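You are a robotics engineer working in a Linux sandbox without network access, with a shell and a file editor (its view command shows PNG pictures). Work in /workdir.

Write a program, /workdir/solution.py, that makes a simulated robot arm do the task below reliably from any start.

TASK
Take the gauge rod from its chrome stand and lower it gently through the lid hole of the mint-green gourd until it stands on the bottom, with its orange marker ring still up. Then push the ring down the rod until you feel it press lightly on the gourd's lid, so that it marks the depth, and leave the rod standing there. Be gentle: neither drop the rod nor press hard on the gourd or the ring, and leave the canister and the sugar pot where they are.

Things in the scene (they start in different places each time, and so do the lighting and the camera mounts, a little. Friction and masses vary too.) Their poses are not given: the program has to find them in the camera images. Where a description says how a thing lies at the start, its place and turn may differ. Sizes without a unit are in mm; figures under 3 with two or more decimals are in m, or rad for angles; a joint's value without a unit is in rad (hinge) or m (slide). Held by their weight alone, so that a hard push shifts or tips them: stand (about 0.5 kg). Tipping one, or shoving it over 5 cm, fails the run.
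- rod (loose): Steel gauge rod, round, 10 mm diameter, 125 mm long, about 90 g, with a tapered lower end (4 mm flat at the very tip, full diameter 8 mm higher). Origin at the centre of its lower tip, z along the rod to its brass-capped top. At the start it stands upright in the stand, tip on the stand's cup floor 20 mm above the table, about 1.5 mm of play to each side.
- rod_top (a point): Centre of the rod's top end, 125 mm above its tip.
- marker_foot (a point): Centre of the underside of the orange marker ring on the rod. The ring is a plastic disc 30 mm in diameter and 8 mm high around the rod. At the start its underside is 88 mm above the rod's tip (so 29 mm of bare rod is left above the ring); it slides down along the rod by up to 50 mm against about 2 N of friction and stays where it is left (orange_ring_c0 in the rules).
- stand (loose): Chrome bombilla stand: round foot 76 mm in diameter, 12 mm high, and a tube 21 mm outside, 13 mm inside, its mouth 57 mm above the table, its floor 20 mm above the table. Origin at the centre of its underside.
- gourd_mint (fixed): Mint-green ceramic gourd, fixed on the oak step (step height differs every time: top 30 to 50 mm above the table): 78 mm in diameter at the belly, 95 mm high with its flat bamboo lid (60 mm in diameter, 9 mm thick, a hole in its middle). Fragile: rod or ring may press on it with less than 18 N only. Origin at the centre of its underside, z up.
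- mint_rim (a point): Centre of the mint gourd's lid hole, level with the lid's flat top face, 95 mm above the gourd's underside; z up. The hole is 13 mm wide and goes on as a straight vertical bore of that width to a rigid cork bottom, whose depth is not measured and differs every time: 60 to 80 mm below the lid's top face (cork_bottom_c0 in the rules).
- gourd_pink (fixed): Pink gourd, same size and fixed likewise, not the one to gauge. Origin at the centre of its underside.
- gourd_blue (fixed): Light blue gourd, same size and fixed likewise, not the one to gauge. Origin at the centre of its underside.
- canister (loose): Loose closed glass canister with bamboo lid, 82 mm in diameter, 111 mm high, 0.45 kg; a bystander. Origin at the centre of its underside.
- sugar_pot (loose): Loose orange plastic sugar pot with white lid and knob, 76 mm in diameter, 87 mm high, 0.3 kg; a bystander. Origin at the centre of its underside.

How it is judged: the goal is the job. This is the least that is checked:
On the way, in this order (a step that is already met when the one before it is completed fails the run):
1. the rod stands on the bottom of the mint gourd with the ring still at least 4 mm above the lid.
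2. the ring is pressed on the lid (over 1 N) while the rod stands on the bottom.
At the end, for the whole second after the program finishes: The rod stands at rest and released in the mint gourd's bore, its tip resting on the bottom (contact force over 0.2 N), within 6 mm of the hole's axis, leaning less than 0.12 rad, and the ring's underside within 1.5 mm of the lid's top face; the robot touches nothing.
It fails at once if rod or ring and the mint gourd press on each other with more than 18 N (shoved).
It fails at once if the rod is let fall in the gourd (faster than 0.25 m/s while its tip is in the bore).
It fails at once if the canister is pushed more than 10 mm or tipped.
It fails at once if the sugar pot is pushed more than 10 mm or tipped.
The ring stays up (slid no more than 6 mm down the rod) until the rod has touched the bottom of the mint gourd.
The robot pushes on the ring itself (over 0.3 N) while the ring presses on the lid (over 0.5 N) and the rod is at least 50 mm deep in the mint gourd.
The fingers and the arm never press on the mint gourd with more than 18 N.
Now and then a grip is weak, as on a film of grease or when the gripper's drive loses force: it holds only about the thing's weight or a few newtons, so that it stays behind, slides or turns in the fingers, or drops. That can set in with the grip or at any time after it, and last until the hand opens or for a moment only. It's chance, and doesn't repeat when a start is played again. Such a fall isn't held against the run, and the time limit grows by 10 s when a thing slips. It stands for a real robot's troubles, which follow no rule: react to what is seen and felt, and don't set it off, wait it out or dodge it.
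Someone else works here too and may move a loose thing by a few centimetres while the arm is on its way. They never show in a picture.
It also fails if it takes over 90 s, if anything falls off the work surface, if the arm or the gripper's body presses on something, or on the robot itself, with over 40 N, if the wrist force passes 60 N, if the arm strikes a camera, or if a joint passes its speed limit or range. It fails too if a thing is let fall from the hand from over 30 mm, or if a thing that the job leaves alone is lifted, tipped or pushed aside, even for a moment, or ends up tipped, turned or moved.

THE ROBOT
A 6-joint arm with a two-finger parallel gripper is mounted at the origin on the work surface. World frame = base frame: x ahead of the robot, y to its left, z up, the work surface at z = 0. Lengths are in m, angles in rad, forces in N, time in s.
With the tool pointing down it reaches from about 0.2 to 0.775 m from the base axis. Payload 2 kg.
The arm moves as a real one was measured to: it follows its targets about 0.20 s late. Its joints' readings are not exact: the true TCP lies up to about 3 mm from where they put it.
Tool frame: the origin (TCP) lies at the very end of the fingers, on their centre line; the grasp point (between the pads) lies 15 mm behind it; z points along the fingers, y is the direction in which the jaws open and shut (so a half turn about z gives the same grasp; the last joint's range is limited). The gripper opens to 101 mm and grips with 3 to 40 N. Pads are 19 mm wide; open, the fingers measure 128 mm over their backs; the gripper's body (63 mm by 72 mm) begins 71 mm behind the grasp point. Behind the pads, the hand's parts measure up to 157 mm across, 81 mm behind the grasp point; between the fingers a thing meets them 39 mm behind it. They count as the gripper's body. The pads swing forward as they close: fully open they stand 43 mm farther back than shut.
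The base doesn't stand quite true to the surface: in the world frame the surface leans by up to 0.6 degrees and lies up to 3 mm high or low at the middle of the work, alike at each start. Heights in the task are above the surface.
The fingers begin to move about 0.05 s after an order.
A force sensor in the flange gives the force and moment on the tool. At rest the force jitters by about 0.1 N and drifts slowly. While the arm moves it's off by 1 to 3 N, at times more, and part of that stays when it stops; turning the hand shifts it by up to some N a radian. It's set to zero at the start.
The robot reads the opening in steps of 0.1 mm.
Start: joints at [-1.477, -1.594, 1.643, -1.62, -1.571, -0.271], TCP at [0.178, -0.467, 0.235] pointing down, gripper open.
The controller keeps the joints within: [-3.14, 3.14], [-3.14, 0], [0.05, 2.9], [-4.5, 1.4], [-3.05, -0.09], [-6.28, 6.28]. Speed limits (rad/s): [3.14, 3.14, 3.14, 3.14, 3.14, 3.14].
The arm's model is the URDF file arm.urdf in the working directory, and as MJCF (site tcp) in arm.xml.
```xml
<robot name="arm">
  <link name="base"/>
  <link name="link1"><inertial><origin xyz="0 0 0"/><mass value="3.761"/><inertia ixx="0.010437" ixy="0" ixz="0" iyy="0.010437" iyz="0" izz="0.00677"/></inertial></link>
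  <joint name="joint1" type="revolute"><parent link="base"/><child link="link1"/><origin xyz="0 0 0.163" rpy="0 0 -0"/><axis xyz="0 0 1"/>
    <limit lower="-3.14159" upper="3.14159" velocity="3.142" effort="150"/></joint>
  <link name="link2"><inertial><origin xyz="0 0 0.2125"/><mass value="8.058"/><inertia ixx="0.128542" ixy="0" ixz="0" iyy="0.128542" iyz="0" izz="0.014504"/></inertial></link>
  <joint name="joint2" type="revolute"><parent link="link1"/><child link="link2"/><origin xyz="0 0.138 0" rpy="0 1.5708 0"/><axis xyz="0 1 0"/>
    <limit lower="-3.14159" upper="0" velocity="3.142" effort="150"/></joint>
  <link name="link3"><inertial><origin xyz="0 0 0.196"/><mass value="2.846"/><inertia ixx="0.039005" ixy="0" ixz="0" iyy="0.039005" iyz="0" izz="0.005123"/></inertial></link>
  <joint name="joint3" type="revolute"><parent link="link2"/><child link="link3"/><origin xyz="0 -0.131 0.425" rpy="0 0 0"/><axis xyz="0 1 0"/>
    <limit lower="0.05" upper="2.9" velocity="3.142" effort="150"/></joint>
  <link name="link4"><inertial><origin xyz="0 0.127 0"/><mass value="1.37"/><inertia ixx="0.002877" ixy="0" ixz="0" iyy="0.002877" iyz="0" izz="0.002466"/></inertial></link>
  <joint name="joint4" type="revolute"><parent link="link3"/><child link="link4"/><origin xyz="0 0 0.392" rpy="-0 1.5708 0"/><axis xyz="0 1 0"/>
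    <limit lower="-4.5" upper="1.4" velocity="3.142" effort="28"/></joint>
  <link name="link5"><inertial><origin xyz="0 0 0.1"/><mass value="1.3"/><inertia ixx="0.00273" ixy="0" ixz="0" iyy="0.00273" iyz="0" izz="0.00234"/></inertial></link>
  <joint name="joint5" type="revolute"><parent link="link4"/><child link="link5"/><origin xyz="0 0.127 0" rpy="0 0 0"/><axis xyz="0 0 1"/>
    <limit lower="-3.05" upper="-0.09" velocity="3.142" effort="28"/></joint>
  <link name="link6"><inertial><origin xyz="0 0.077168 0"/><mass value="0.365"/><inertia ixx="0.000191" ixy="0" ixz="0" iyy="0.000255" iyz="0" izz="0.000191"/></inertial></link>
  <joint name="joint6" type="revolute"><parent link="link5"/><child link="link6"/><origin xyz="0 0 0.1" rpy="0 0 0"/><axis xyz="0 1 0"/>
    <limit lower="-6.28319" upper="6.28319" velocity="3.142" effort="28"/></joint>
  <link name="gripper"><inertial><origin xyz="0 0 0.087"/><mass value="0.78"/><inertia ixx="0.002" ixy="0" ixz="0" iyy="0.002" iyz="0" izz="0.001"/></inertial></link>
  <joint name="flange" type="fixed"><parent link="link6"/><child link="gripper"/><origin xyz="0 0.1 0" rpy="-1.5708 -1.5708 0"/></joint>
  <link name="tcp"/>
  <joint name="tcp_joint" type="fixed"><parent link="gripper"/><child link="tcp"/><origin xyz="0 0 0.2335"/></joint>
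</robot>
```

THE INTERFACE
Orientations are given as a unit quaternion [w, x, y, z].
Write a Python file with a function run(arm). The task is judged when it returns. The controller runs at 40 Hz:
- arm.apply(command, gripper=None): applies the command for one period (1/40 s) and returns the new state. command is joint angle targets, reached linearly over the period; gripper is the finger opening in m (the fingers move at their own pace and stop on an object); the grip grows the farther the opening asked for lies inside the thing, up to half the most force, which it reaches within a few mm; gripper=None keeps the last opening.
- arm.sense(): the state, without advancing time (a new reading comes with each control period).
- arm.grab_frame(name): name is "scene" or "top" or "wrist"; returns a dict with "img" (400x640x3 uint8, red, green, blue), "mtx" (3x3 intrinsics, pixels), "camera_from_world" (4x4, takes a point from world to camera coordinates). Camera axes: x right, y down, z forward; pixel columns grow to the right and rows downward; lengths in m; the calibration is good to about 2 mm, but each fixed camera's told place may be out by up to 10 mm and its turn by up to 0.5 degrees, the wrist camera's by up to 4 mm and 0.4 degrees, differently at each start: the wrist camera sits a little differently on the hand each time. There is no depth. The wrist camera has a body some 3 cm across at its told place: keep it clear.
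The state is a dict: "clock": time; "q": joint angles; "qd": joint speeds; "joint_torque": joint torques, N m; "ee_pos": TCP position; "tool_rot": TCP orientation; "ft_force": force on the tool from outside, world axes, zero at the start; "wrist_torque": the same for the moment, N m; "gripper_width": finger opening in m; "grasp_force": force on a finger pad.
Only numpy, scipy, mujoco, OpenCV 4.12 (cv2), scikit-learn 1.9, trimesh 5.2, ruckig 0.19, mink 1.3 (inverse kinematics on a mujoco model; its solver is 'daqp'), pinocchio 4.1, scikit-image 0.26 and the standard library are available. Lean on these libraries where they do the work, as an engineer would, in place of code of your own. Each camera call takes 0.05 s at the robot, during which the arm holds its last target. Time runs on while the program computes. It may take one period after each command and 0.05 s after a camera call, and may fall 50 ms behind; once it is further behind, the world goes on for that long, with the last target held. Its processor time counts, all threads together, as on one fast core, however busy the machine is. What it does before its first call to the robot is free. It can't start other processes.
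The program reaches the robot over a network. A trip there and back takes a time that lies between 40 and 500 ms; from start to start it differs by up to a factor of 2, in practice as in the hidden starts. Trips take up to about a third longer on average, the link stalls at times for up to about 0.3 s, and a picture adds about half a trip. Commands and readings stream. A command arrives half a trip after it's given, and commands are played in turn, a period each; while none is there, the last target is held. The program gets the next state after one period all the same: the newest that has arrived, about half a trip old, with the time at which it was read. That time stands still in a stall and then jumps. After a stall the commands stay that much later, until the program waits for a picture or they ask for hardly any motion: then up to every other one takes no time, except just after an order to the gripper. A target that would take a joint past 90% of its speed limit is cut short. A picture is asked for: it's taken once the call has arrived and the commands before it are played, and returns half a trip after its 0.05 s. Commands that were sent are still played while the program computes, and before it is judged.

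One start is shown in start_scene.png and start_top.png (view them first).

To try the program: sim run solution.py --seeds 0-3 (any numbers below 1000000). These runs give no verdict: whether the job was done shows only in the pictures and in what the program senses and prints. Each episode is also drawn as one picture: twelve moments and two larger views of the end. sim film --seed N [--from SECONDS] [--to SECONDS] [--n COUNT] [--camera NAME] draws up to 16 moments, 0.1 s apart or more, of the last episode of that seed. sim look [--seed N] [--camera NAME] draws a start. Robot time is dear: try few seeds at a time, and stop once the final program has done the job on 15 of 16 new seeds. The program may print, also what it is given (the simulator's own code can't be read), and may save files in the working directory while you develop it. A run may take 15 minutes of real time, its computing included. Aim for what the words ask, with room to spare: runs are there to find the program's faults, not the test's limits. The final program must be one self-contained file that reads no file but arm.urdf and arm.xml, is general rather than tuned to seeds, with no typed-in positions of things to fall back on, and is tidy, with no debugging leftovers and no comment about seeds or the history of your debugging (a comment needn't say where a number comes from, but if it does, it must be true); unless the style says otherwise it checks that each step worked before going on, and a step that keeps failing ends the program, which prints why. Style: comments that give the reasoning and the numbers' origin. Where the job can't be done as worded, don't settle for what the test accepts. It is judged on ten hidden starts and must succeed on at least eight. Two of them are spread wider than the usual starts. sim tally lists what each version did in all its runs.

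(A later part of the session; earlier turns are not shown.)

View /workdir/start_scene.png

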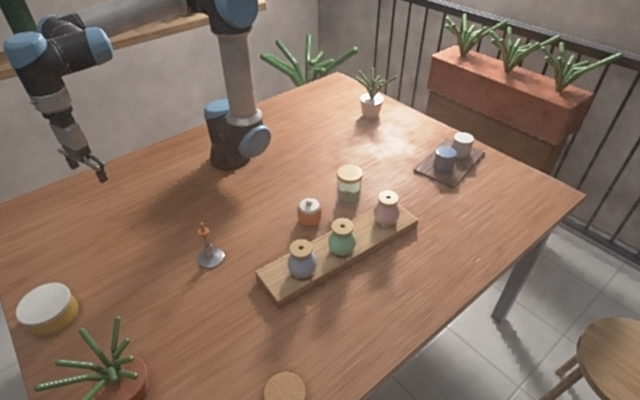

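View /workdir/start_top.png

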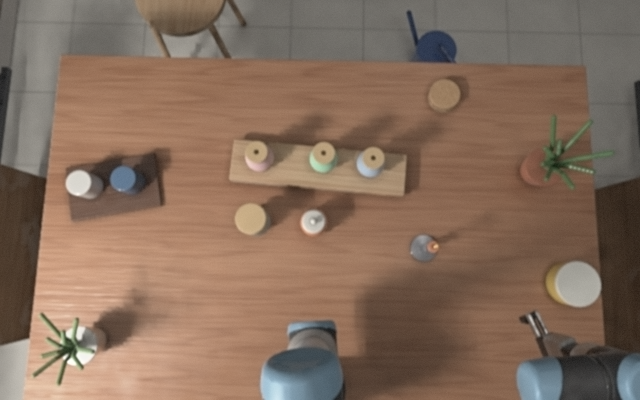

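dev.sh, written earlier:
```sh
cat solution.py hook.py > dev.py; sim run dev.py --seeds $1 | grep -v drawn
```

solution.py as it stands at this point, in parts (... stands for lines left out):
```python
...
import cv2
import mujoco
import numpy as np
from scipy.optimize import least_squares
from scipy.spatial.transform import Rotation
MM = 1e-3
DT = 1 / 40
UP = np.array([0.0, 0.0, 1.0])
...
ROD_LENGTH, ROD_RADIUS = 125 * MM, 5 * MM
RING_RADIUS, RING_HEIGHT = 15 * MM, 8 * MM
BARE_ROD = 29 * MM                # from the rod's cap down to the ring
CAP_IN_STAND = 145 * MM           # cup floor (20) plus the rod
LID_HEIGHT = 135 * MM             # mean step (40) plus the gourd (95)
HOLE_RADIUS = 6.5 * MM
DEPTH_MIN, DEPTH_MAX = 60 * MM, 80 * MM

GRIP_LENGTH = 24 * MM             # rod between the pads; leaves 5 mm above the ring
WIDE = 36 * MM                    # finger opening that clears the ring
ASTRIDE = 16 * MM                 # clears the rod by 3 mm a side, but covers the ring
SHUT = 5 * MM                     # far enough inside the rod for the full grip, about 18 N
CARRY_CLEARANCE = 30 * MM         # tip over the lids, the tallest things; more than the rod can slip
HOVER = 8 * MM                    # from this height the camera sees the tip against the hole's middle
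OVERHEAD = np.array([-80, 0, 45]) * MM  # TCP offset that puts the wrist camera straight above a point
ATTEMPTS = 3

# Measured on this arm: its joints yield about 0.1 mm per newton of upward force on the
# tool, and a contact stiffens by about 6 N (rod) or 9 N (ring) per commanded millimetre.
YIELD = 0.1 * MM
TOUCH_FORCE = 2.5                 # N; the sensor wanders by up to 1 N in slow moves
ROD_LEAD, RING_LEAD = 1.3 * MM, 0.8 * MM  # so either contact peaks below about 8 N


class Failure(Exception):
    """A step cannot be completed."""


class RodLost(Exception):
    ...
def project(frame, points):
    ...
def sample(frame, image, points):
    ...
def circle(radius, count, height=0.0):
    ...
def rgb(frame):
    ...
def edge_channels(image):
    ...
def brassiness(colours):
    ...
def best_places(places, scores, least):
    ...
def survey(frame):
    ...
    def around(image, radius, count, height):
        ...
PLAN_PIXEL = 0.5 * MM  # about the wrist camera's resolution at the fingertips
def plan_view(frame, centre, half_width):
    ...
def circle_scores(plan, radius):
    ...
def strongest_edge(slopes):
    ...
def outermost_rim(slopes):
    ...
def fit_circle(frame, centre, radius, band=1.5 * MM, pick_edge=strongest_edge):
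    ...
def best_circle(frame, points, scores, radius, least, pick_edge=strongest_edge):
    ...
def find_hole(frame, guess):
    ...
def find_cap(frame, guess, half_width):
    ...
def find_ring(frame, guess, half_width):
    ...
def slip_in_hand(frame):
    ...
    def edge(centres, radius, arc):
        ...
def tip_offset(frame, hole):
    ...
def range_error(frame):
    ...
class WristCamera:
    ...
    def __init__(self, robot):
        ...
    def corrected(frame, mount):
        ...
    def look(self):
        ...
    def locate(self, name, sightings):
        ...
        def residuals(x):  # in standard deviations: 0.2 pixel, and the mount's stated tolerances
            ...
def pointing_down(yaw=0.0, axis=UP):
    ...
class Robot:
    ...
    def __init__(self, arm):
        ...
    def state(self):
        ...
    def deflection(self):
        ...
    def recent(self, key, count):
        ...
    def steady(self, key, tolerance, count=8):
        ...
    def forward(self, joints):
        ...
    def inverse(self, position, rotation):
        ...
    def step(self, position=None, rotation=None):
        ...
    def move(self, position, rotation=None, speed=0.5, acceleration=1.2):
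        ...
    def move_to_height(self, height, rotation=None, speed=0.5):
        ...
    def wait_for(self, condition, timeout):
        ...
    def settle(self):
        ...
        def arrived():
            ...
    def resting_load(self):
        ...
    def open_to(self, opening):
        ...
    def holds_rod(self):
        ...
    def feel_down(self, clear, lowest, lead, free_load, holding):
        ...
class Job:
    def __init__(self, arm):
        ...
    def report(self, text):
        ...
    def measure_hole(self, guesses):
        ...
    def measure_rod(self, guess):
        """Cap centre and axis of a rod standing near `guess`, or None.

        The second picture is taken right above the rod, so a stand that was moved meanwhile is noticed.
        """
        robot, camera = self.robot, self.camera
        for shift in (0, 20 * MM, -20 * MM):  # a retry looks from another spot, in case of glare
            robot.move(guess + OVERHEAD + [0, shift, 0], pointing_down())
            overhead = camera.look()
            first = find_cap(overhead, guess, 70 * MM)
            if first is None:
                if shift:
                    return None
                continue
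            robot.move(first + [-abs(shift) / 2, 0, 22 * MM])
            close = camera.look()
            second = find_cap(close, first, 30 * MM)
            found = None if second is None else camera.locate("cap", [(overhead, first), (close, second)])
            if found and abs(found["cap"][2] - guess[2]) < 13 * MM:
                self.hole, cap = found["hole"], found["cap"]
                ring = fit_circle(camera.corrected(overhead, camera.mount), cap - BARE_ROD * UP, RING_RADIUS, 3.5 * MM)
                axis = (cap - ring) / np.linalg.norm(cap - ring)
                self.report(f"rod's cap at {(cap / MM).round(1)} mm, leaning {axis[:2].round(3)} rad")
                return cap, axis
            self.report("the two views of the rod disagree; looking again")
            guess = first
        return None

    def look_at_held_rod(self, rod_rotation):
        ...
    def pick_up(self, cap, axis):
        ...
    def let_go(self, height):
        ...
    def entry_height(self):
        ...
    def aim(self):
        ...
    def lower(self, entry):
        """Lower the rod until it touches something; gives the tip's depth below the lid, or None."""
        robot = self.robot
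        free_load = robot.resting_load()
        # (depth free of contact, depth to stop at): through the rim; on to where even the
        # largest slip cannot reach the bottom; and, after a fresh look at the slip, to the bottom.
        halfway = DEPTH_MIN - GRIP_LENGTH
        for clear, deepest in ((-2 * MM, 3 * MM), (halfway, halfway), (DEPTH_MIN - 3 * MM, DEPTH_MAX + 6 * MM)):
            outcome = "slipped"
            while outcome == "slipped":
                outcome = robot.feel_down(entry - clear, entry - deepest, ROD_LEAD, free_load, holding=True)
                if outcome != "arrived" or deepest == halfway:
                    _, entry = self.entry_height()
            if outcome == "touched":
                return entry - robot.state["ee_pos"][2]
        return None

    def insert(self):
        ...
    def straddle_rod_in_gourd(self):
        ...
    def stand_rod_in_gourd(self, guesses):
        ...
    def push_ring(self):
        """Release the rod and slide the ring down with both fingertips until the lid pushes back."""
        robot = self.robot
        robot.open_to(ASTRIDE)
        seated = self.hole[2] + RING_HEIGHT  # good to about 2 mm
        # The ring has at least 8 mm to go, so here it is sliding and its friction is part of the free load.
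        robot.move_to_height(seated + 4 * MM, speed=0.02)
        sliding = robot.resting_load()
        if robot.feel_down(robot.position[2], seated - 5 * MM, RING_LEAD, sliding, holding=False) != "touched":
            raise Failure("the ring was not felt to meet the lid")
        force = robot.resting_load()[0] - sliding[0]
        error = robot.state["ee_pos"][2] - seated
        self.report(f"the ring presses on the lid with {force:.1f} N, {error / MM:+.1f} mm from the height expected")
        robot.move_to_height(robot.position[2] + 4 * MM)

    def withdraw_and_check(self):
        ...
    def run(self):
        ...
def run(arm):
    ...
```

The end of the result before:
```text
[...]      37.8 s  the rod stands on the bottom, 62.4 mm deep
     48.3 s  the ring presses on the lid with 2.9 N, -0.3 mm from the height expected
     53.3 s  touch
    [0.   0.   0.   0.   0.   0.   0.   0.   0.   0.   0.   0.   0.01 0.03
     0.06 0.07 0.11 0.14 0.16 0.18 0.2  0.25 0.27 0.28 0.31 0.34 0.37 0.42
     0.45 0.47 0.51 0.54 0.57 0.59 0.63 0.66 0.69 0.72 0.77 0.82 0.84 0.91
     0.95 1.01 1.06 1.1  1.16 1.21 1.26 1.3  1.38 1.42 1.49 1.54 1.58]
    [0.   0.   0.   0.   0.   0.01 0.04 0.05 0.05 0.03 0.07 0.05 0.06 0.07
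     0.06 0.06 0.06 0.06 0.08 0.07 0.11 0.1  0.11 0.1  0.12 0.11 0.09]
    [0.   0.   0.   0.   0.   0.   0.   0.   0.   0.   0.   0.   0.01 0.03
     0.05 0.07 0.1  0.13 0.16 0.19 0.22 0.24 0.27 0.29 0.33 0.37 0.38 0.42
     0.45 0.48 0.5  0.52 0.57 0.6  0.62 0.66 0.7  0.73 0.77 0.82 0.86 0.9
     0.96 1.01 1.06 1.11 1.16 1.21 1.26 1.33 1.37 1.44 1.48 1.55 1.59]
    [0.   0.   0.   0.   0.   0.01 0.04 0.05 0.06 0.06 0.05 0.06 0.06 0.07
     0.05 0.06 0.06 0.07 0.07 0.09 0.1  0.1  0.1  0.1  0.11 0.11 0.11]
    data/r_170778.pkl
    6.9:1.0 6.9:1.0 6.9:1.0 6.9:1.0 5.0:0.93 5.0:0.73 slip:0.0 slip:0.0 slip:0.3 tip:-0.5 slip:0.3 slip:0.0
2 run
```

```bash
cd /workdir; python -c "
import pickle,glob,numpy as np
for fn in sorted(glob.glob('old/r_*')):
  m,H,P,L=pickle.load(open(fn,'rb'))
  K=L[(L[:,14]<.0095)&(L[:,15]>10)&(np.hypot(*(L[:,4:6]-H[:2]).T)<.004)&(L[:,6]<H[2]+.05)]
  f=K[:,9]-np.median(K[:30,9]); k=(f>1.5)&(np.arange(len(K))>len(K)-90)
  print(fn,'cork: %.0f N/mm of measured travel'%(-1e-3/np.polyfit(f[k],K[k,6],1)[0]), k.sum())
"
cat > inject.py <<'E'

# development-only fault injection
_mr=Job.measure_rod;_fd=Robot.feel_down;_aim=Job.aim;_n=[0]
if MODE=='tilt':
    _ins=Job.pick_up
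    def pick(self,cap,axis):
        a=axis+[0.11,0,0]; a/=np.linalg.norm(a); r=self.robot
        r.move(cap+6*MM*a,pointing_down(axis=a)); r.move(cap-12*MM*axis-12*MM*a,speed=.08); r.settle(); r.opening=SHUT; r.wait_for(lambda:False,1.2)
        r.move(r.position+42*MM*axis,speed=.08); return True
    Job.pick_up=pick
if MODE=='bore':
    def fd(self,clear,lowest,lead,free,holding):
        _n[0]+=1
        if _n[0]==2: self.opening=13*MM; self.wait_for(lambda:False,.4); self.opening=SHUT
        return _fd(self,clear,lowest,lead,free,holding)
    Robot.feel_down=fd
if MODE=='lid':
    def aim(self):
        e=_aim(self); _n[0]+=1
        if _n[0]==1: self.robot.move(self.robot.position+[7*MM,0,0])
        return e
    Job.aim=aim
E
for m in tilt:20 bore:21 lid:23; do (cat solution.py hook.py; echo "MODE='${m%:*}'"; cat inject.py) > dev.py; echo $m; sim run dev.py --seeds ${m#*:}; done
```

```text
old/r_167287.pkl cork: 6 N/mm of measured travel 51
old/r_167841.pkl cork: 6 N/mm of measured travel 61
old/r_167979.pkl cork: 6 N/mm of measured travel 55
old/r_168223.pkl cork: 5 N/mm of measured travel 53
old/r_168531.pkl cork: 6 N/mm of measured travel 57
old/r_168713.pkl cork: 6 N/mm of measured travel 63
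old/r_169017.pkl cork: 6 N/mm of measured travel 51
old/r_171279.pkl cork: 6 N/mm of measured travel 51
old/r_172430.pkl cork: 6 N/mm of measured travel 51
old/r_172659.pkl cork: 6 N/mm of measured travel 58
old/r_173002.pkl cork: 6 N/mm of measured travel 53
old/r_173109.pkl cork: 6 N/mm of measured travel 55
tilt:20
seed 20: ran (58.92 s, 0.1 s of it while the program computed)
  peaks (forces smoothed over 0.04 s; joint_speed as a share of its limit): {'wrist_N': 5.89, 'joint_speed': 0.62}
  printed:
     12.3 s  lid hole at [623.5 146.5 128. ] mm
     17.2 s  rod's cap at [401.9 276.1 148. ] mm, leaning [ 0.037 -0.026] rad
     26.8 s  the tip is 6.5 mm off the hole; righting the rod
     28.4 s  the tip is 4.5 mm off the hole; righting the rod
     45.2 s  the rod stands on the bottom, 67.5 mm deep
     53.6 s  the ring presses on the lid with 3.6 N, +1.8 mm from the height expected
     56.9 s  done: the rod stands in the gourd with its ring on the lid
    data/r_168390.pkl
    6.9:1.0 6.9:1.0 6.9:1.0 6.9:1.0 5.0:0.82 5.0:0.62 slip:-0.7 slip:-0.7 tip:6.5 slip:0.0 tip:4.5 slip:0.5 tip:0.3 slip:0.8 slip:0.8 15.0:1.0
seed 20 drawn, picture: /workdir/pics/film_24_20.png
1 run
bore:21
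seed 21: ran (49.65 s, 0.07 s of it while the program computed)
  peaks (forces smoothed over 0.04 s; joint_speed as a share of its limit): {'wrist_N': 6.22, 'joint_speed': 0.62}
  printed:
     10.5 s  lid hole at [ 645.2 -152.7  138.4] mm
     15.1 s  rod's cap at [432.5 100.4 148.9] mm, leaning [ 0.012 -0.039] rad
     28.6 s  the rod is not in the fingers; looking for it
     33.1 s  rod's cap at [ 643.2 -150.2  191.2] mm, leaning [-0.02   0.028] rad
     44.7 s  the ring presses on the lid with 4.1 N, -0.8 mm from the height expected
     47.8 s  done: the rod stands in the gourd with its ring on the lid
    data/r_171037.pkl
    6.9:1.0 6.9:1.0 6.9:1.0 6.9:1.0 5.0:0.9 5.0:0.72 slip:1.5 slip:1.5 slip:1.5 tip:0.3 5.0:0.9 5.0:0.7 15.0:1.0
seed 21 drawn, picture: /workdir/pics/film_25_21.png
1 run
lid:23
seed 23: ran (57.71 s, 0.07 s of it while the program computed)
  peaks (forces smoothed over 0.04 s; joint_speed as a share of its limit): {'wrist_N': 7.07, 'joint_speed': 0.62}
  printed:
     10.2 s  lid hole at [ 609.6 -137.9  126.6] mm
     14.3 s  rod's cap at [ 423.1 -269.2  144.2] mm, leaning [-0.009  0.041] rad
     27.4 s  the rod stuck 0.2 mm deep; drawing it out again
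     44.3 s  the rod stands on the bottom, 70.7 mm deep
     52.9 s  the ring presses on the lid with 4.3 N, -0.3 mm from the height expected
     55.9 s  done: the rod stands in the gourd with its ring on the lid
    data/r_169388.pkl
    6.9:1.0 6.9:1.0 6.9:1.0 6.9:1.0 5.0:0.84 5.0:0.76 slip:-0.2 slip:0.0 slip:0.0 tip:-0.7 slip:-0.2 slip:-0.2 slip:-0.5 tip:-0.5 slip:0.0 slip:-0.2 15.0:1.0
seed 23 drawn, picture: /workdir/pics/film_26_23.png
1 run
```

View /workdir/pics/film_25_21.png

```bash
cd /workdir; for s in $(seq 100 159); do p=$(sim look --seed $s --camera top | awk '{print $2}'); mv $p looks/top_$s.png; done
python -c "
from solution import *
import solution,pickle
fr,_=pickle.load(open('data/probe.pkl','rb'))
f=fr['top'];ims=[]
bp=solution.best_places;sc=[]
def b2(p,s,l):
  r=bp(p,s,l); sc.append([round(float(s[(p==x).all(1)][0]),2) for x in r]); return r
solution.best_places=b2
for s in range(100,160):
  f['img']=cv2.imread(f'looks/top_{s}.png')[:,:,::-1].copy()
  a,b=survey(f);print(s,sc[-2:],end=' | ')
  im=f['img'][:,:,::-1].copy()
  for p in(a[0],b[0]): cv2.drawMarker(im,tuple(project(f,p).round().astype(int)),(255,0,0),0,12,2)
  ims.append(cv2.resize(im[100:300,170:490],None,fx=.75,fy=.75))
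cv2.imwrite('m.png',np.vstack([np.hstack(ims[i*6:i*6+6]) for i in range(10)]))"
```

View /workdir/m.png

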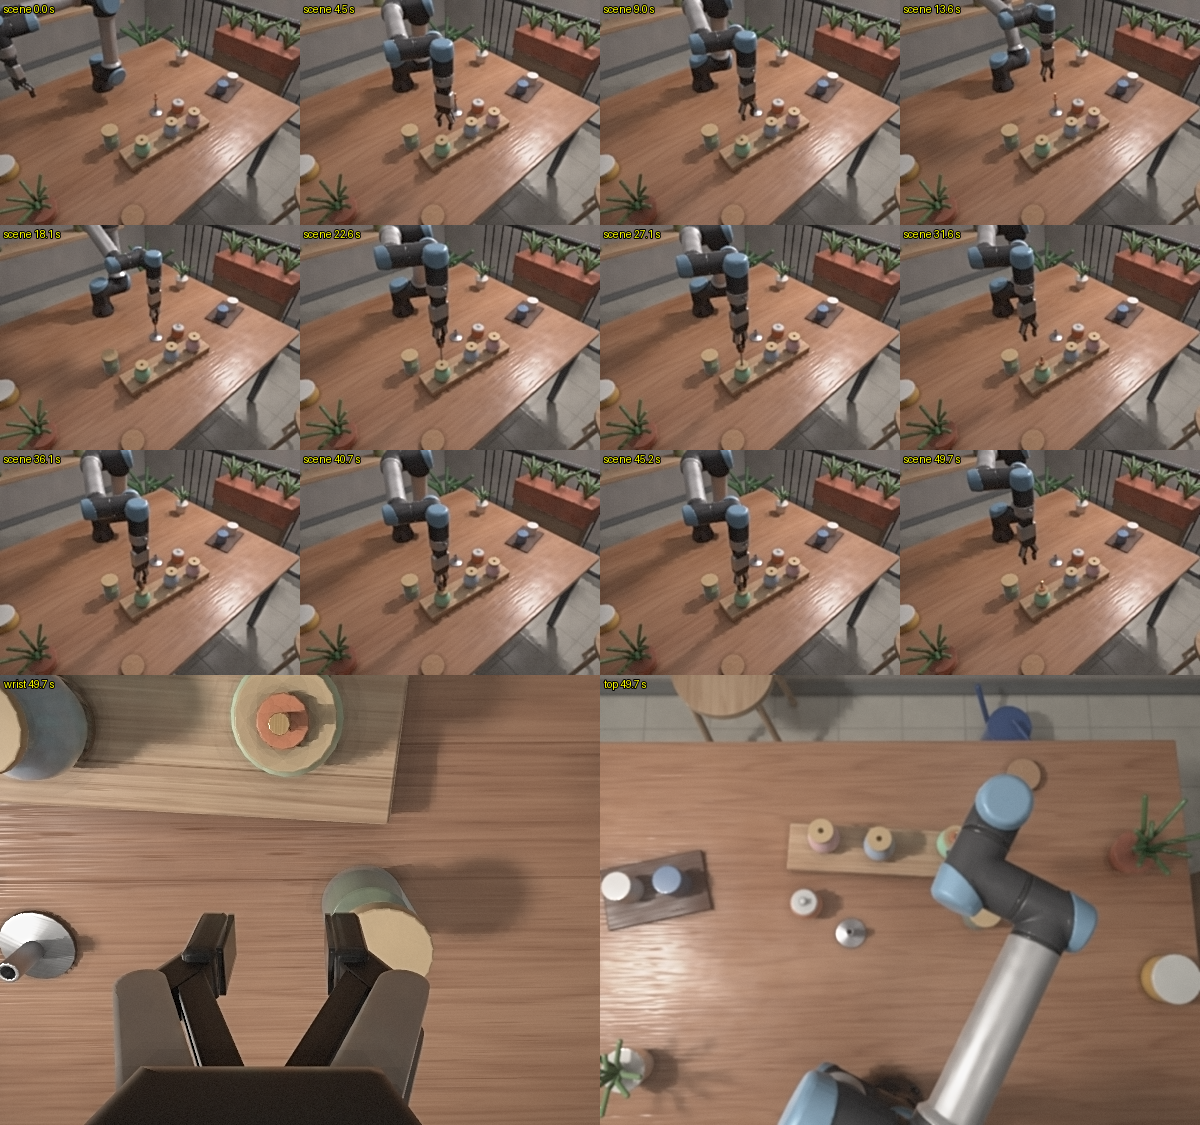

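```text
100 [[1.21, 0.84, 0.78], [1.0]] | 101 [[1.22, 0.85, 0.78], [1.0]] | 102 [[1.17, 0.63, 0.62], [1.0]] | 103 [[1.25, 0.84, 0.78], [1.0]] | 104 [[1.18, 0.72, 0.71], [1.0]] | 105 [[1.25, 0.88, 0.78], [1.0]] | 106 [[1.22, 0.74, 0.68], [1.0]] | 107 [[1.06, 0.71, 0.67], [1.0]] | 108 [[1.3, 0.96, 0.88], [1.0]] | 109 [[1.26, 0.92, 0.78], [1.0]] | 110 [[1.27, 0.8, 0.79], [1.0]] | 111 [[1.24, 0.73, 0.72], [1.0]] | 112 [[1.15, 0.83, 0.78], [1.0]] | 113 [[1.23, 0.78, 0.69], [1.0]] | 114 [[1.3, 0.9, 0.78], [1.0]] | 115 [[1.2, 0.86, 0.83], [1.0]] | 116 [[1.21, 0.71, 0.66], [0.95]] | 117 [[1.3, 0.93, 0.86], [1.0]] | 118 [[1.18, 0.73, 0.65], [1.0]] | 119 [[1.17, 0.81, 0.65], [1.0]] | 120 [[1.29, 0.85, 0.79], [1.0]] | 121 [[1.22, 0.79, 0.77], [1.0]] | 122 [[1.3, 0.84, 0.84], [1.0]] | 123 [[1.26, 0.75, 0.74], [1.0]] | 124 [[1.27, 0.87, 0.77], [1.0]] | 125 [[1.27, 0.87, 0.8], [1.0]] | 126 [[1.3, 0.82, 0.77], [1.0]] | 127 [[1.3, 0.78, 0.63], [0.87]] | 128 [[1.18, 0.8, 0.69], [1.0]] | 129 [[1.27, 0.91, 0.77], [1.0, 0.44]] | 130 [[1.3, 0.68, 0.66], [1.0]] | 131 [[1.15, 0.82, 0.79], [1.0]] | 132 [[1.21, 0.88, 0.8], [1.0]] | 133 [[1.18, 0.68, 0.62], [1.0]] | 134 [[1.1, 0.74, 0.7], [0.92, 0.3]] | 135 [[1.3, 0.83, 0.69], [1.0]] | 136 [[1.13, 0.71, 0.7], [0.98]] | 137 [[1.02, 0.81, 0.76], [1.0]] | 138 [[1.13, 0.66, 0.63], [0.99]] | 139 [[1.22, 0.77, 0.76], [1.0]] | 140 [[1.29, 0.91, 0.77], [1.0]] | 141 [[1.29, 0.89, 0.88], [1.0]] | 142 [[1.18, 0.83, 0.78], [1.0]] | 143 [[1.3, 0.9, 0.87], [1.0]] | 144 [[1.28, 0.82, 0.78], [1.0]] | 145 [[1.27, 0.87, 0.79], [1.0]] | 146 [[1.27, 0.82, 0.79], [1.0]] | 147 [[1.3, 0.87, 0.83], [1.0]] | 148 [[1.3, 0.89, 0.83], [1.0]] | 149 [[1.29, 0.69, 0.67], [1.0]] | 150 [[1.07, 0.63, 0.6], [1.0]] | 151 [[1.18, 0.83, 0.71], [1.0]] | 152 [[1.21, 0.83, 0.79], [1.0]] | 153 [[1.3, 0.88, 0.76], [1.0]] | 154 [[1.3, 0.86, 0.82], [1.0]] | 155 [[1.2, 0.72, 0.59], [1.0]] | 156 [[1.3, 0.89, 0.83], [1.0]] | 157 [[1.28, 0.87, 0.81], [1.0]] | 158 [[1.21, 0.83, 0.74], [1.0]]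 | 159 [[1.21, 0.84, 0.8], [1.0]] |
```

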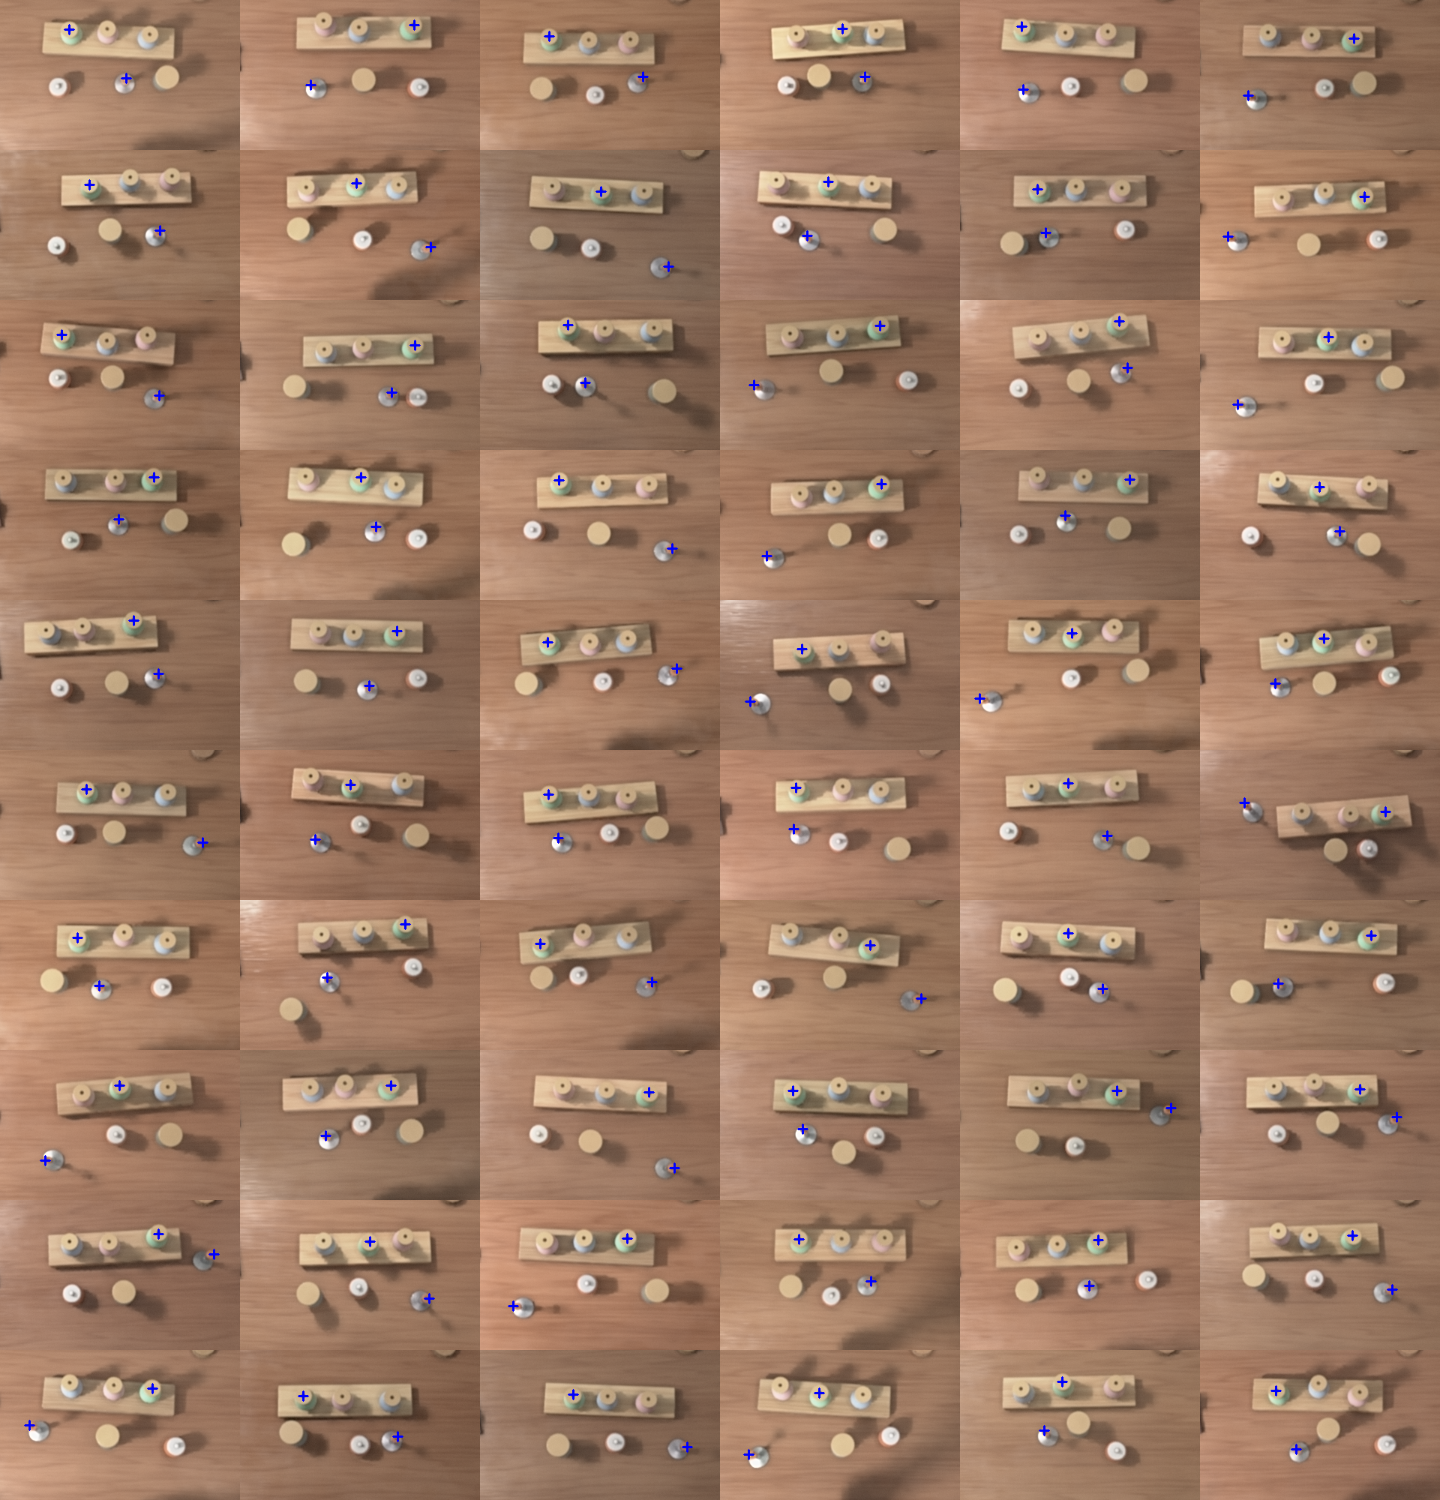

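```bash
cd /workdir; python - <<'E'
s=open('solution.py').read()
def rep(a,b):
    global s
    assert a in s,a
    s=s.replace(a,b)
rep('''        for shift in (0, 20 * MM, -20 * MM):  # a retry looks from another spot, in case of glare
            robot.move(guess + OVERHEAD + [0, shift, 0], pointing_down())
            overhead = camera.look()
            first = find_cap(overhead, guess, 70 * MM)
            if first is None:
                if shift:
                    return None
                continue
            robot.move(first + [-abs(shift) / 2, 0, 22 * MM])
''','''        missed = False
        for attempt in range(5):
            # From overhead the view ends about 3 cm beyond the guess, so a miss is followed by
            # a look from farther out. Every retry also shifts a little, in case of glare.
            spot = guess + np.array([45 * missed, 3 * attempt, 0]) * MM
            robot.move(spot + OVERHEAD, pointing_down())
            overhead = camera.look()
            first = find_cap(overhead, guess, 70 * MM)
            if first is None and missed:
                return None
            missed = first is None
            if missed:
                continue
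            guess = first
            if abs(first[0] - spot[0]) > 14 * MM or abs(first[1] - spot[1]) > 25 * MM:
                continue  # the lean needs the whole ring in view, from above
            robot.move(first + np.array([-3 * attempt, 0, 22]) * MM)
''')
rep('''looking again")
            guess = first
''','''looking again")
''')
rep("np.array([-80, 0, 45]) * MM  # TCP offset that puts the wrist camera straight above a point","np.array([-72, 0, 45]) * MM  # TCP offset that puts the wrist camera nearly straight above a point")
rep('''            outcome = "slipped"
            while outcome == "slipped":
                outcome = robot.feel_down(entry - clear, entry - deepest, ROD_LEAD, free_load, holding=True)
                if outcome != "arrived" or deepest == halfway:
                    _, entry = self.entry_height()
''','''            for _ in range(2 * ATTEMPTS):
                outcome = robot.feel_down(entry - clear, entry - deepest, ROD_LEAD, free_load, holding=True)
                if outcome != "arrived" or deepest == halfway:
                    _, entry = self.entry_height()
                if outcome != "slipped":
                    break
                self.report("the grip changed; the rod's place in the fingers was measured again")
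            else:
                raise Failure("the grip keeps giving way in the bore")
''')
rep('''        # The ring has at least 8 mm to go, so here it is sliding and its friction is part of the free load.
        robot.move_to_height(seated + 4 * MM, speed=0.02)
        sliding = robot.resting_load()
''','''        # The ring has at least 8 mm to go. Stop short of the lid with the pads already pushing
        # it (they read about 1 N then), so that its friction is part of the free load.
        for margin in (4 * MM, 2 * MM, 0):
            robot.move_to_height(seated + margin, speed=0.02)
            sliding = robot.resting_load()
            if robot.state["grasp_force"] > 0.3:
                break
        else:
            raise Failure("the fingertips do not meet the ring")
''')
rep("a contact stiffens by about 6 N (rod) or 9 N (ring)","a contact force grows by up to 6 N (rod) or 9 N (ring)")
open('solution.py','w').write(s)
E
cat >> inject.py <<'E'
if MODE=='moved':
    _sv=survey
    def survey(f):
        a,b=_sv(f); return [a[0]+[-.045,.02,0]],b
E
(cat solution.py hook.py; echo "MODE='moved'"; cat inject.py) > dev.py; sim run dev.py --seeds 135
```

```text
seed 135: ran (56.25 s, 0.22 s of it while the program computed)
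  peaks (forces smoothed over 0.04 s; joint_speed as a share of its limit): {'wrist_N': 6.03, 'joint_speed': 0.62}
  printed:
     10.0 s  lid hole at [ 543.  -245.7  142.1] mm
     16.8 s  rod's cap at [575.2 241.3 146.9] mm, leaning [0.041 0.021] rad
     43.4 s  the rod stands on the bottom, 79.7 mm deep
     51.2 s  the ring presses on the lid with 2.5 N, -0.5 mm from the height expected
     54.4 s  done: the rod stands in the gourd with its ring on the lid
    data/r_168951.pkl
    6.9:1.0 6.9:1.0 6.9:0.99 6.9:1.0 5.0:0.08 5.0:0.98 5.0:0.85 slip:0.0 slip:-0.2 slip:0.0 tip:0.8 slip:0.0 slip:0.0 15.0:1.0
seed 135 drawn, picture: /workdir/pics/film_27_135.png
1 run
```

```bash
cd /workdir; sim run solution.py --seeds 5000-5007 | tee f1.txt
```

```text
seed 5000: ran (48.58 s, 0.07 s of it while the program computed)
  peaks (forces smoothed over 0.04 s; joint_speed as a share of its limit): {'wrist_N': 5.89, 'joint_speed': 0.59}
  printed:
     10.1 s  lid hole at [597.2  -9.2 141.9] mm
     14.3 s  rod's cap at [394.2 281.4 149.9] mm, leaning [0.002 0.032] rad
     35.2 s  the rod stands on the bottom, 66.9 mm deep
     43.9 s  the ring presses on the lid with 2.4 N, -0.9 mm from the height expected
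     46.9 s  done: the rod stands in the gourd with its ring on the lid
seed 5001: ran (46.79 s)
  peaks (forces smoothed over 0.04 s; joint_speed as a share of its limit): {'wrist_N': 6.94, 'joint_speed': 0.62}
  printed:
     10.2 s  lid hole at [625.2  27.2 126.9] mm
     14.0 s  rod's cap at [ 468.4 -199.5  145.4] mm, leaning [ 0.015 -0.033] rad
     33.0 s  the rod stands on the bottom, 62.1 mm deep
     42.0 s  the ring presses on the lid with 4.6 N, -0.8 mm from the height expected
     45.1 s  done: the rod stands in the gourd with its ring on the lid
seed 5002: ran (50.2 s, 0.08 s of it while the program computed)
  peaks (forces smoothed over 0.04 s; joint_speed as a share of its limit): {'wrist_N': 6.08, 'joint_speed': 0.62}
  printed:
     10.2 s  lid hole at [616.5  14.4 131.2] mm
     14.3 s  rod's cap at [ 456.3 -320.8  145.2] mm, leaning [-0.01 -0.03] rad
     36.9 s  the rod stands on the bottom, 71.8 mm deep
     45.5 s  the ring presses on the lid with 3.9 N, -1.2 mm from the height expected
     48.5 s  done: the rod stands in the gourd with its ring on the lid
seed 5003: ran (52.22 s)
  peaks (forces smoothed over 0.04 s; joint_speed as a share of its limit): {'wrist_N': 8.94, 'joint_speed': 0.62}
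  printed:
     10.7 s  lid hole at [619.5 -22.4 135.5] mm
     14.9 s  rod's cap at [429.6 -71.2 146.4] mm, leaning [0.037 0.009] rad
     39.7 s  the rod stands on the bottom, 75.5 mm deep
     47.3 s  the ring presses on the lid with 5.9 N, -0.7 mm from the height expected
     50.4 s  done: the rod stands in the gourd with its ring on the lid
seed 5004: ran (50.64 s)
  peaks (forces smoothed over 0.04 s; joint_speed as a share of its limit): {'wrist_N': 6.27, 'joint_speed': 0.62}
  printed:
     11.1 s  lid hole at [589.1 146.8 129.6] mm
     15.2 s  rod's cap at [ 442.7 -130.   145.6] mm, leaning [ 0.042 -0.008] rad
     35.4 s  the rod stands on the bottom, 61.5 mm deep
     45.7 s  the ring presses on the lid with 3.5 N, -0.5 mm from the height expected
     48.8 s  done: the rod stands in the gourd with its ring on the lid
seed 5005: ran (62.41 s, 0.08 s of it while the program computed)
  peaks (forces smoothed over 0.04 s; joint_speed as a share of its limit): {'wrist_N': 7.56, 'joint_speed': 0.62}
  printed:
     11.3 s  lid hole at [630.1   5.4 130.6] mm
     15.7 s  rod's cap at [ 430.  -101.5  148.6] mm, leaning [-0.024 -0.03 ] rad
     19.7 s  poor grip (1.9 N, slid 20.5 mm); setting the rod back
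     25.7 s  rod's cap at [ 429.8 -101.4  147.7] mm, leaning [-0.027 -0.027] rad
     48.0 s  the rod stands on the bottom, 65.9 mm deep
     57.3 s  the ring presses on the lid with 4.8 N, -0.5 mm from the height expected
     60.5 s  done: the rod stands in the gourd with its ring on the lid
seed 5006: ran (54.53 s, 0.11 s of it while the program computed)
  peaks (forces smoothed over 0.04 s; joint_speed as a share of its limit): {'wrist_N': 5.25, 'joint_speed': 0.62}
  printed:
     11.4 s  lid hole at [642.6 132.9 136. ] mm
     16.2 s  rod's cap at [ 393.8 -312.1  144.8] mm, leaning [ 0.004 -0.029] rad
     39.4 s  the rod stands on the bottom, 67.2 mm deep
     49.5 s  the ring presses on the lid with 2.5 N, -0.4 mm from the height expected
     52.7 s  done: the rod stands in the gourd with its ring on the lid
seed 5007: ran (53.81 s, 0.07 s of it while the program computed)
  peaks (forces smoothed over 0.04 s; joint_speed as a share of its limit): {'wrist_N': 5.53, 'joint_speed': 0.62}
  printed:
     10.6 s  lid hole at [ 648.1 -200.4  126.4] mm
     16.0 s  rod's cap at [406.7 243.6 149.8] mm, leaning [ 0.023 -0.037] rad
     38.5 s  the rod stands on the bottom, 64.6 mm deep
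     48.9 s  the ring presses on the lid with 3.0 N, -0.6 mm from the height expected
     52.0 s  done: the rod stands in the gourd with its ring on the lid
seed 5000 drawn, picture: /workdir/pics/film_35_5000.png
seed 5001 drawn, picture: /workdir/pics/film_35_5001.png
seed 5002 drawn, picture: /workdir/pics/film_35_5002.png
seed 5003 drawn, picture: /workdir/pics/film_35_5003.png
seed 5004 drawn, picture: /workdir/pics/film_35_5004.png
seed 5005 drawn, picture: /workdir/pics/film_35_5005.png
seed 5006 drawn, picture: /workdir/pics/film_35_5006.png
seed 5007 drawn, picture: /workdir/pics/film_35_5007.png
8 run
```

```bash
cd /workdir; sim run solution.py --seeds 5008-5015 | tee f2.txt | grep -v drawn; python -c "
import cv2,glob,numpy as np
I=[cv2.imread(glob.glob(f'pics/film_*_{s}.png')[-1])[675:] for s in range(5000,5016)]
I=[cv2.resize(np.hstack([i[:230,180:400],cv2.resize(i[60:400,700:1100],(270,230))]),None,fx=1,fy=1) for i in I]
cv2.imwrite('m.png',np.vstack([np.hstack(I[k:k+4]) for k in range(0,16,4)]))"
```

View /workdir/m.png

```text
seed 5008: ran (55.74 s, 0.1 s of it while the program computed)
  peaks (forces smoothed over 0.04 s; joint_speed as a share of its limit): {'wrist_N': 5.87, 'joint_speed': 0.62}
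  printed:
     10.5 s  lid hole at [610.9 -29.6 140.4] mm
     16.4 s  rod's cap at [400.7 221.1 149.7] mm, leaning [ 0.038 -0.006] rad
     42.7 s  the rod stands on the bottom, 79.0 mm deep
     50.9 s  the ring presses on the lid with 3.7 N, -0.9 mm from the height expected
     54.0 s  done: the rod stands in the gourd with its ring on the lid
seed 5009: ran (56.46 s)
  peaks (forces smoothed over 0.04 s; joint_speed as a share of its limit): {'wrist_N': 6.03, 'joint_speed': 0.62}
  printed:
     11.6 s  lid hole at [ 626.5 -144.4  136.5] mm
     16.2 s  rod's cap at [ 442.1 -150.2  146.1] mm, leaning [ 0.048 -0.002] rad
     40.0 s  the rod stands on the bottom, 64.7 mm deep
     51.1 s  the ring presses on the lid with 3.4 N, +0.2 mm from the height expected
     54.4 s  done: the rod stands in the gourd with its ring on the lid
seed 5010: ran (48.07 s, 0.07 s of it while the program computed)
  peaks (forces smoothed over 0.04 s; joint_speed as a share of its limit): {'wrist_N': 5.7, 'joint_speed': 0.61}
  printed:
     10.4 s  lid hole at [636.3 -37.1 139.6] mm
     14.6 s  rod's cap at [405.4 204.2 148.9] mm, leaning [-0.021  0.009] rad
     33.9 s  the rod stands on the bottom, 61.5 mm deep
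     43.3 s  the ring presses on the lid with 3.0 N, +0.2 mm from the height expected
     46.3 s  done: the rod stands in the gourd with its ring on the lid
seed 5011: ran (56.9 s, 0.05 s of it while the program computed)
  peaks (forces smoothed over 0.04 s; joint_speed as a share of its limit): {'wrist_N': 5.9, 'joint_speed': 0.62}
  printed:
     11.9 s  lid hole at [623.9 158.3 136.8] mm
     16.2 s  rod's cap at [489.7 247.5 149.7] mm, leaning [ 0.029 -0.039] rad
     42.4 s  the rod stands on the bottom, 76.3 mm deep
     51.8 s  the ring presses on the lid with 3.6 N, -0.9 mm from the height expected
     55.0 s  done: the rod stands in the gourd with its ring on the lid
seed 5012: ran (51.67 s, 0.07 s of it while the program computed)
  peaks (forces smoothed over 0.04 s; joint_speed as a share of its limit): {'wrist_N': 5.76, 'joint_speed': 0.62}
  printed:
     10.7 s  lid hole at [638.8  38.4 130.8] mm
     14.7 s  rod's cap at [439.   -5.3 146.6] mm, leaning [ 0.007 -0.028] rad
     38.7 s  the rod stands on the bottom, 75.6 mm deep
     46.7 s  the ring presses on the lid with 3.3 N, -0.6 mm from the height expected
     49.9 s  done: the rod stands in the gourd with its ring on the lid
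seed 5013: ran (53.48 s, 0.09 s of it while the program computed)
  peaks (forces smoothed over 0.04 s; joint_speed as a share of its limit): {'wrist_N': 5.84, 'joint_speed': 0.62}
  printed:
     11.2 s  lid hole at [653.1 162.4 131.8] mm
     15.9 s  rod's cap at [ 484.  -321.4  144. ] mm, leaning [-0.026 -0.014] rad
     39.8 s  the rod stands on the bottom, 70.9 mm deep
     48.6 s  the ring presses on the lid with 3.9 N, -0.4 mm from the height expected
     51.6 s  done: the rod stands in the gourd with its ring on the lid
seed 5014: ran (61.76 s, 0.06 s of it while the program computed)
  peaks (forces smoothed over 0.04 s; joint_speed as a share of its limit): {'wrist_N': 6.46, 'joint_speed': 0.62}
  printed:
     12.1 s  lid hole at [638.4  38.3 138.8] mm
     16.8 s  rod's cap at [450.2  78.7 146.7] mm, leaning [0.016 0.028] rad
     47.3 s  the rod stands on the bottom, 81.0 mm deep
     56.5 s  the ring presses on the lid with 4.6 N, -0.9 mm from the height expected
     59.8 s  done: the rod stands in the gourd with its ring on the lid
seed 5015: ran (49.78 s, 0.09 s of it while the program computed)
  peaks (forces smoothed over 0.04 s; joint_speed as a share of its limit): {'wrist_N': 7.22, 'joint_speed': 0.61}
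  printed:
     11.2 s  lid hole at [614.6 -24.7 129.2] mm
     15.4 s  rod's cap at [471.9  31.3 145.6] mm, leaning [-0.037 -0.006] rad
     36.2 s  the rod stands on the bottom, 61.6 mm deep
     44.8 s  the ring presses on the lid with 4.1 N, +0.6 mm from the height expected
     47.9 s  done: the rod stands in the gourd with its ring on the lid
8 run
```

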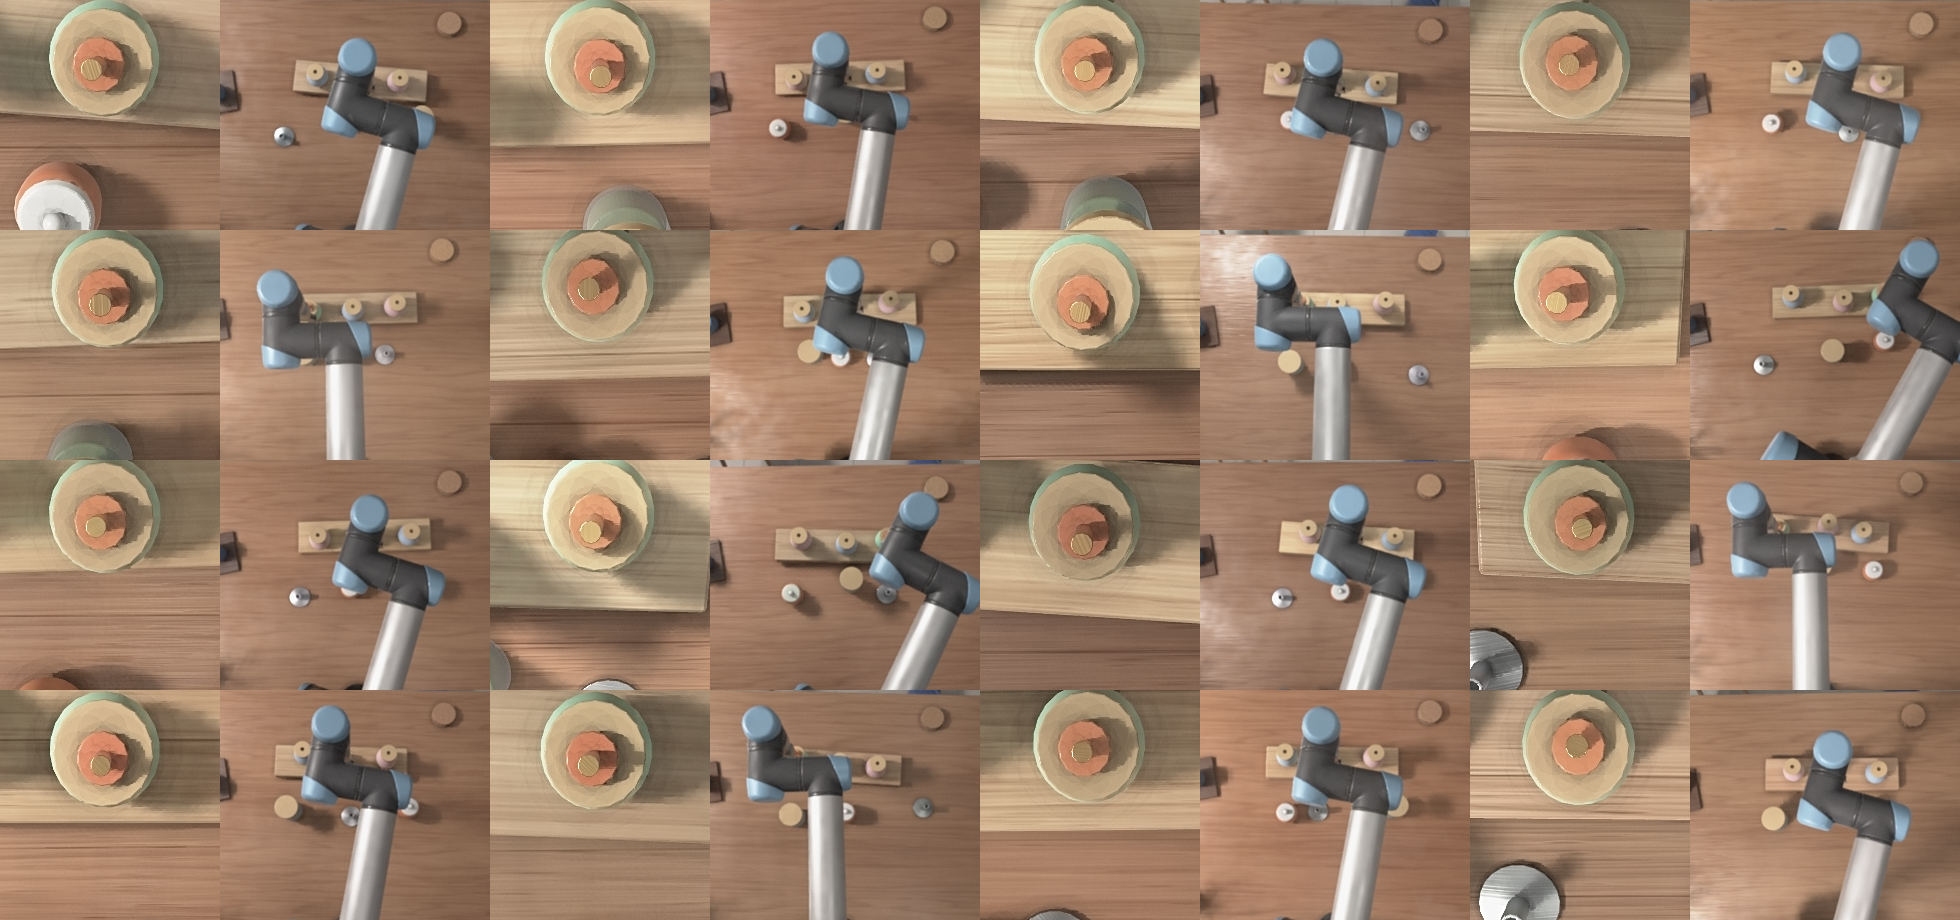

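```bash
cd /workdir; cp solution.py /tmp/tested.py; sed -i 's/# so either contact peaks below about 8 N/# keeps either contact to about 9 N, half the limit/' solution.py; python -c "
import ast;print('same code:',ast.dump(ast.parse(open('solution.py').read()))==ast.dump(ast.parse(open('/tmp/tested.py').read())))"; sim tally; grep -n -i "seed\|pickle\|open(" solution.py; mkdir -p dev; mv base.py vis.py p?.py t?.py probe.py hook.py inject.py tamp.py dev.py dev.sh plot.py show.py *.txt m.png p.png q.png old data looks dev/; ls
```

```text
same code: True
versions 1-1: 1 runs
version 2, probe.py: 2 runs, on seeds 0,22; peak wrist force 1 N, highest fall 0 mm, largest shift of a thing to be left alone 0 mm
version 3, probe.py: 1 runs, on seeds 1; peak wrist force 13 N, highest fall 0 mm, largest shift of a thing to be left alone 1 mm
version 4, probe.py: 1 runs, on seeds 5; peak wrist force 11 N, highest fall 0 mm, largest shift of a thing to be left alone 0 mm
version 5, dev.py: 4 runs, on seeds 2-5; peak wrist force 6 N, highest fall 2 mm, largest shift of a thing to be left alone 0 mm
version 6, dev.py: 6 runs, on seeds 5-10; peak wrist force 7 N, highest fall 0 mm, largest shift of a thing to be left alone 0 mm
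version 7, dev.py: 6 runs, on seeds 11-16; peak wrist force 6 N, highest fall 0 mm, largest shift of a thing to be left alone 0 mm
version 8, dev.py: 2 runs, on seeds 4,11; peak wrist force 6 N, highest fall 0 mm, largest shift of a thing to be left alone 0 mm
version 9, dev.py: 1 runs, on seeds 20; peak wrist force 6 N, highest fall 0 mm, largest shift of a thing to be left alone 0 mm
version 10, dev.py: 1 runs, on seeds 21; peak wrist force 6 N, highest fall 53 mm, largest shift of a thing to be left alone 0 mm
version 11, dev.py: 1 runs, on seeds 23; peak wrist force 7 N, highest fall 0 mm, largest shift of a thing to be left alone 0 mm
version 12, dev.py: 1 runs, on seeds 135; peak wrist force 6 N, highest fall 0 mm, largest shift of a thing to be left alone 0 mm
version 13, solution.py: 16 runs, on seeds 5000-5015; peak wrist force 9 N, highest fall 0 mm, largest shift of a thing to be left alone 0 mm
The program as it stands hasn't run.
arm.urdf
arm.xml
dev
pics
solution.py
start_scene.png
start_top.png
```

```bash
cd /workdir; sim run solution.py --seeds 5016; sim tally | tail -2
```

```text
seed 5016: ran (55.3 s, 0.07 s of it while the program computed)
  peaks (forces smoothed over 0.04 s; joint_speed as a share of its limit): {'wrist_N': 5.95, 'joint_speed': 0.6}
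  printed:
     11.6 s  lid hole at [620.6 201.5 132.9] mm
     16.1 s  rod's cap at [ 479.1 -166.7  145.9] mm, leaning [ 0.029 -0.029] rad
     40.5 s  the rod stands on the bottom, 70.6 mm deep
     50.3 s  the ring presses on the lid with 3.9 N, -1.3 mm from the height expected
     53.5 s  done: the rod stands in the gourd with its ring on the lid
seed 5016 drawn, picture: /workdir/pics/film_44_5016.png
1 run
version 13, solution.py: 16 runs, on seeds 5000-5015; peak wrist force 9 N, highest fall 0 mm, largest shift of a thing to be left alone 0 mm
version 14, solution.py as it stands: 1 runs, on seeds 5016; peak wrist force 6 N, highest fall 0 mm, largest shift of a thing to be left alone 0 mm
```

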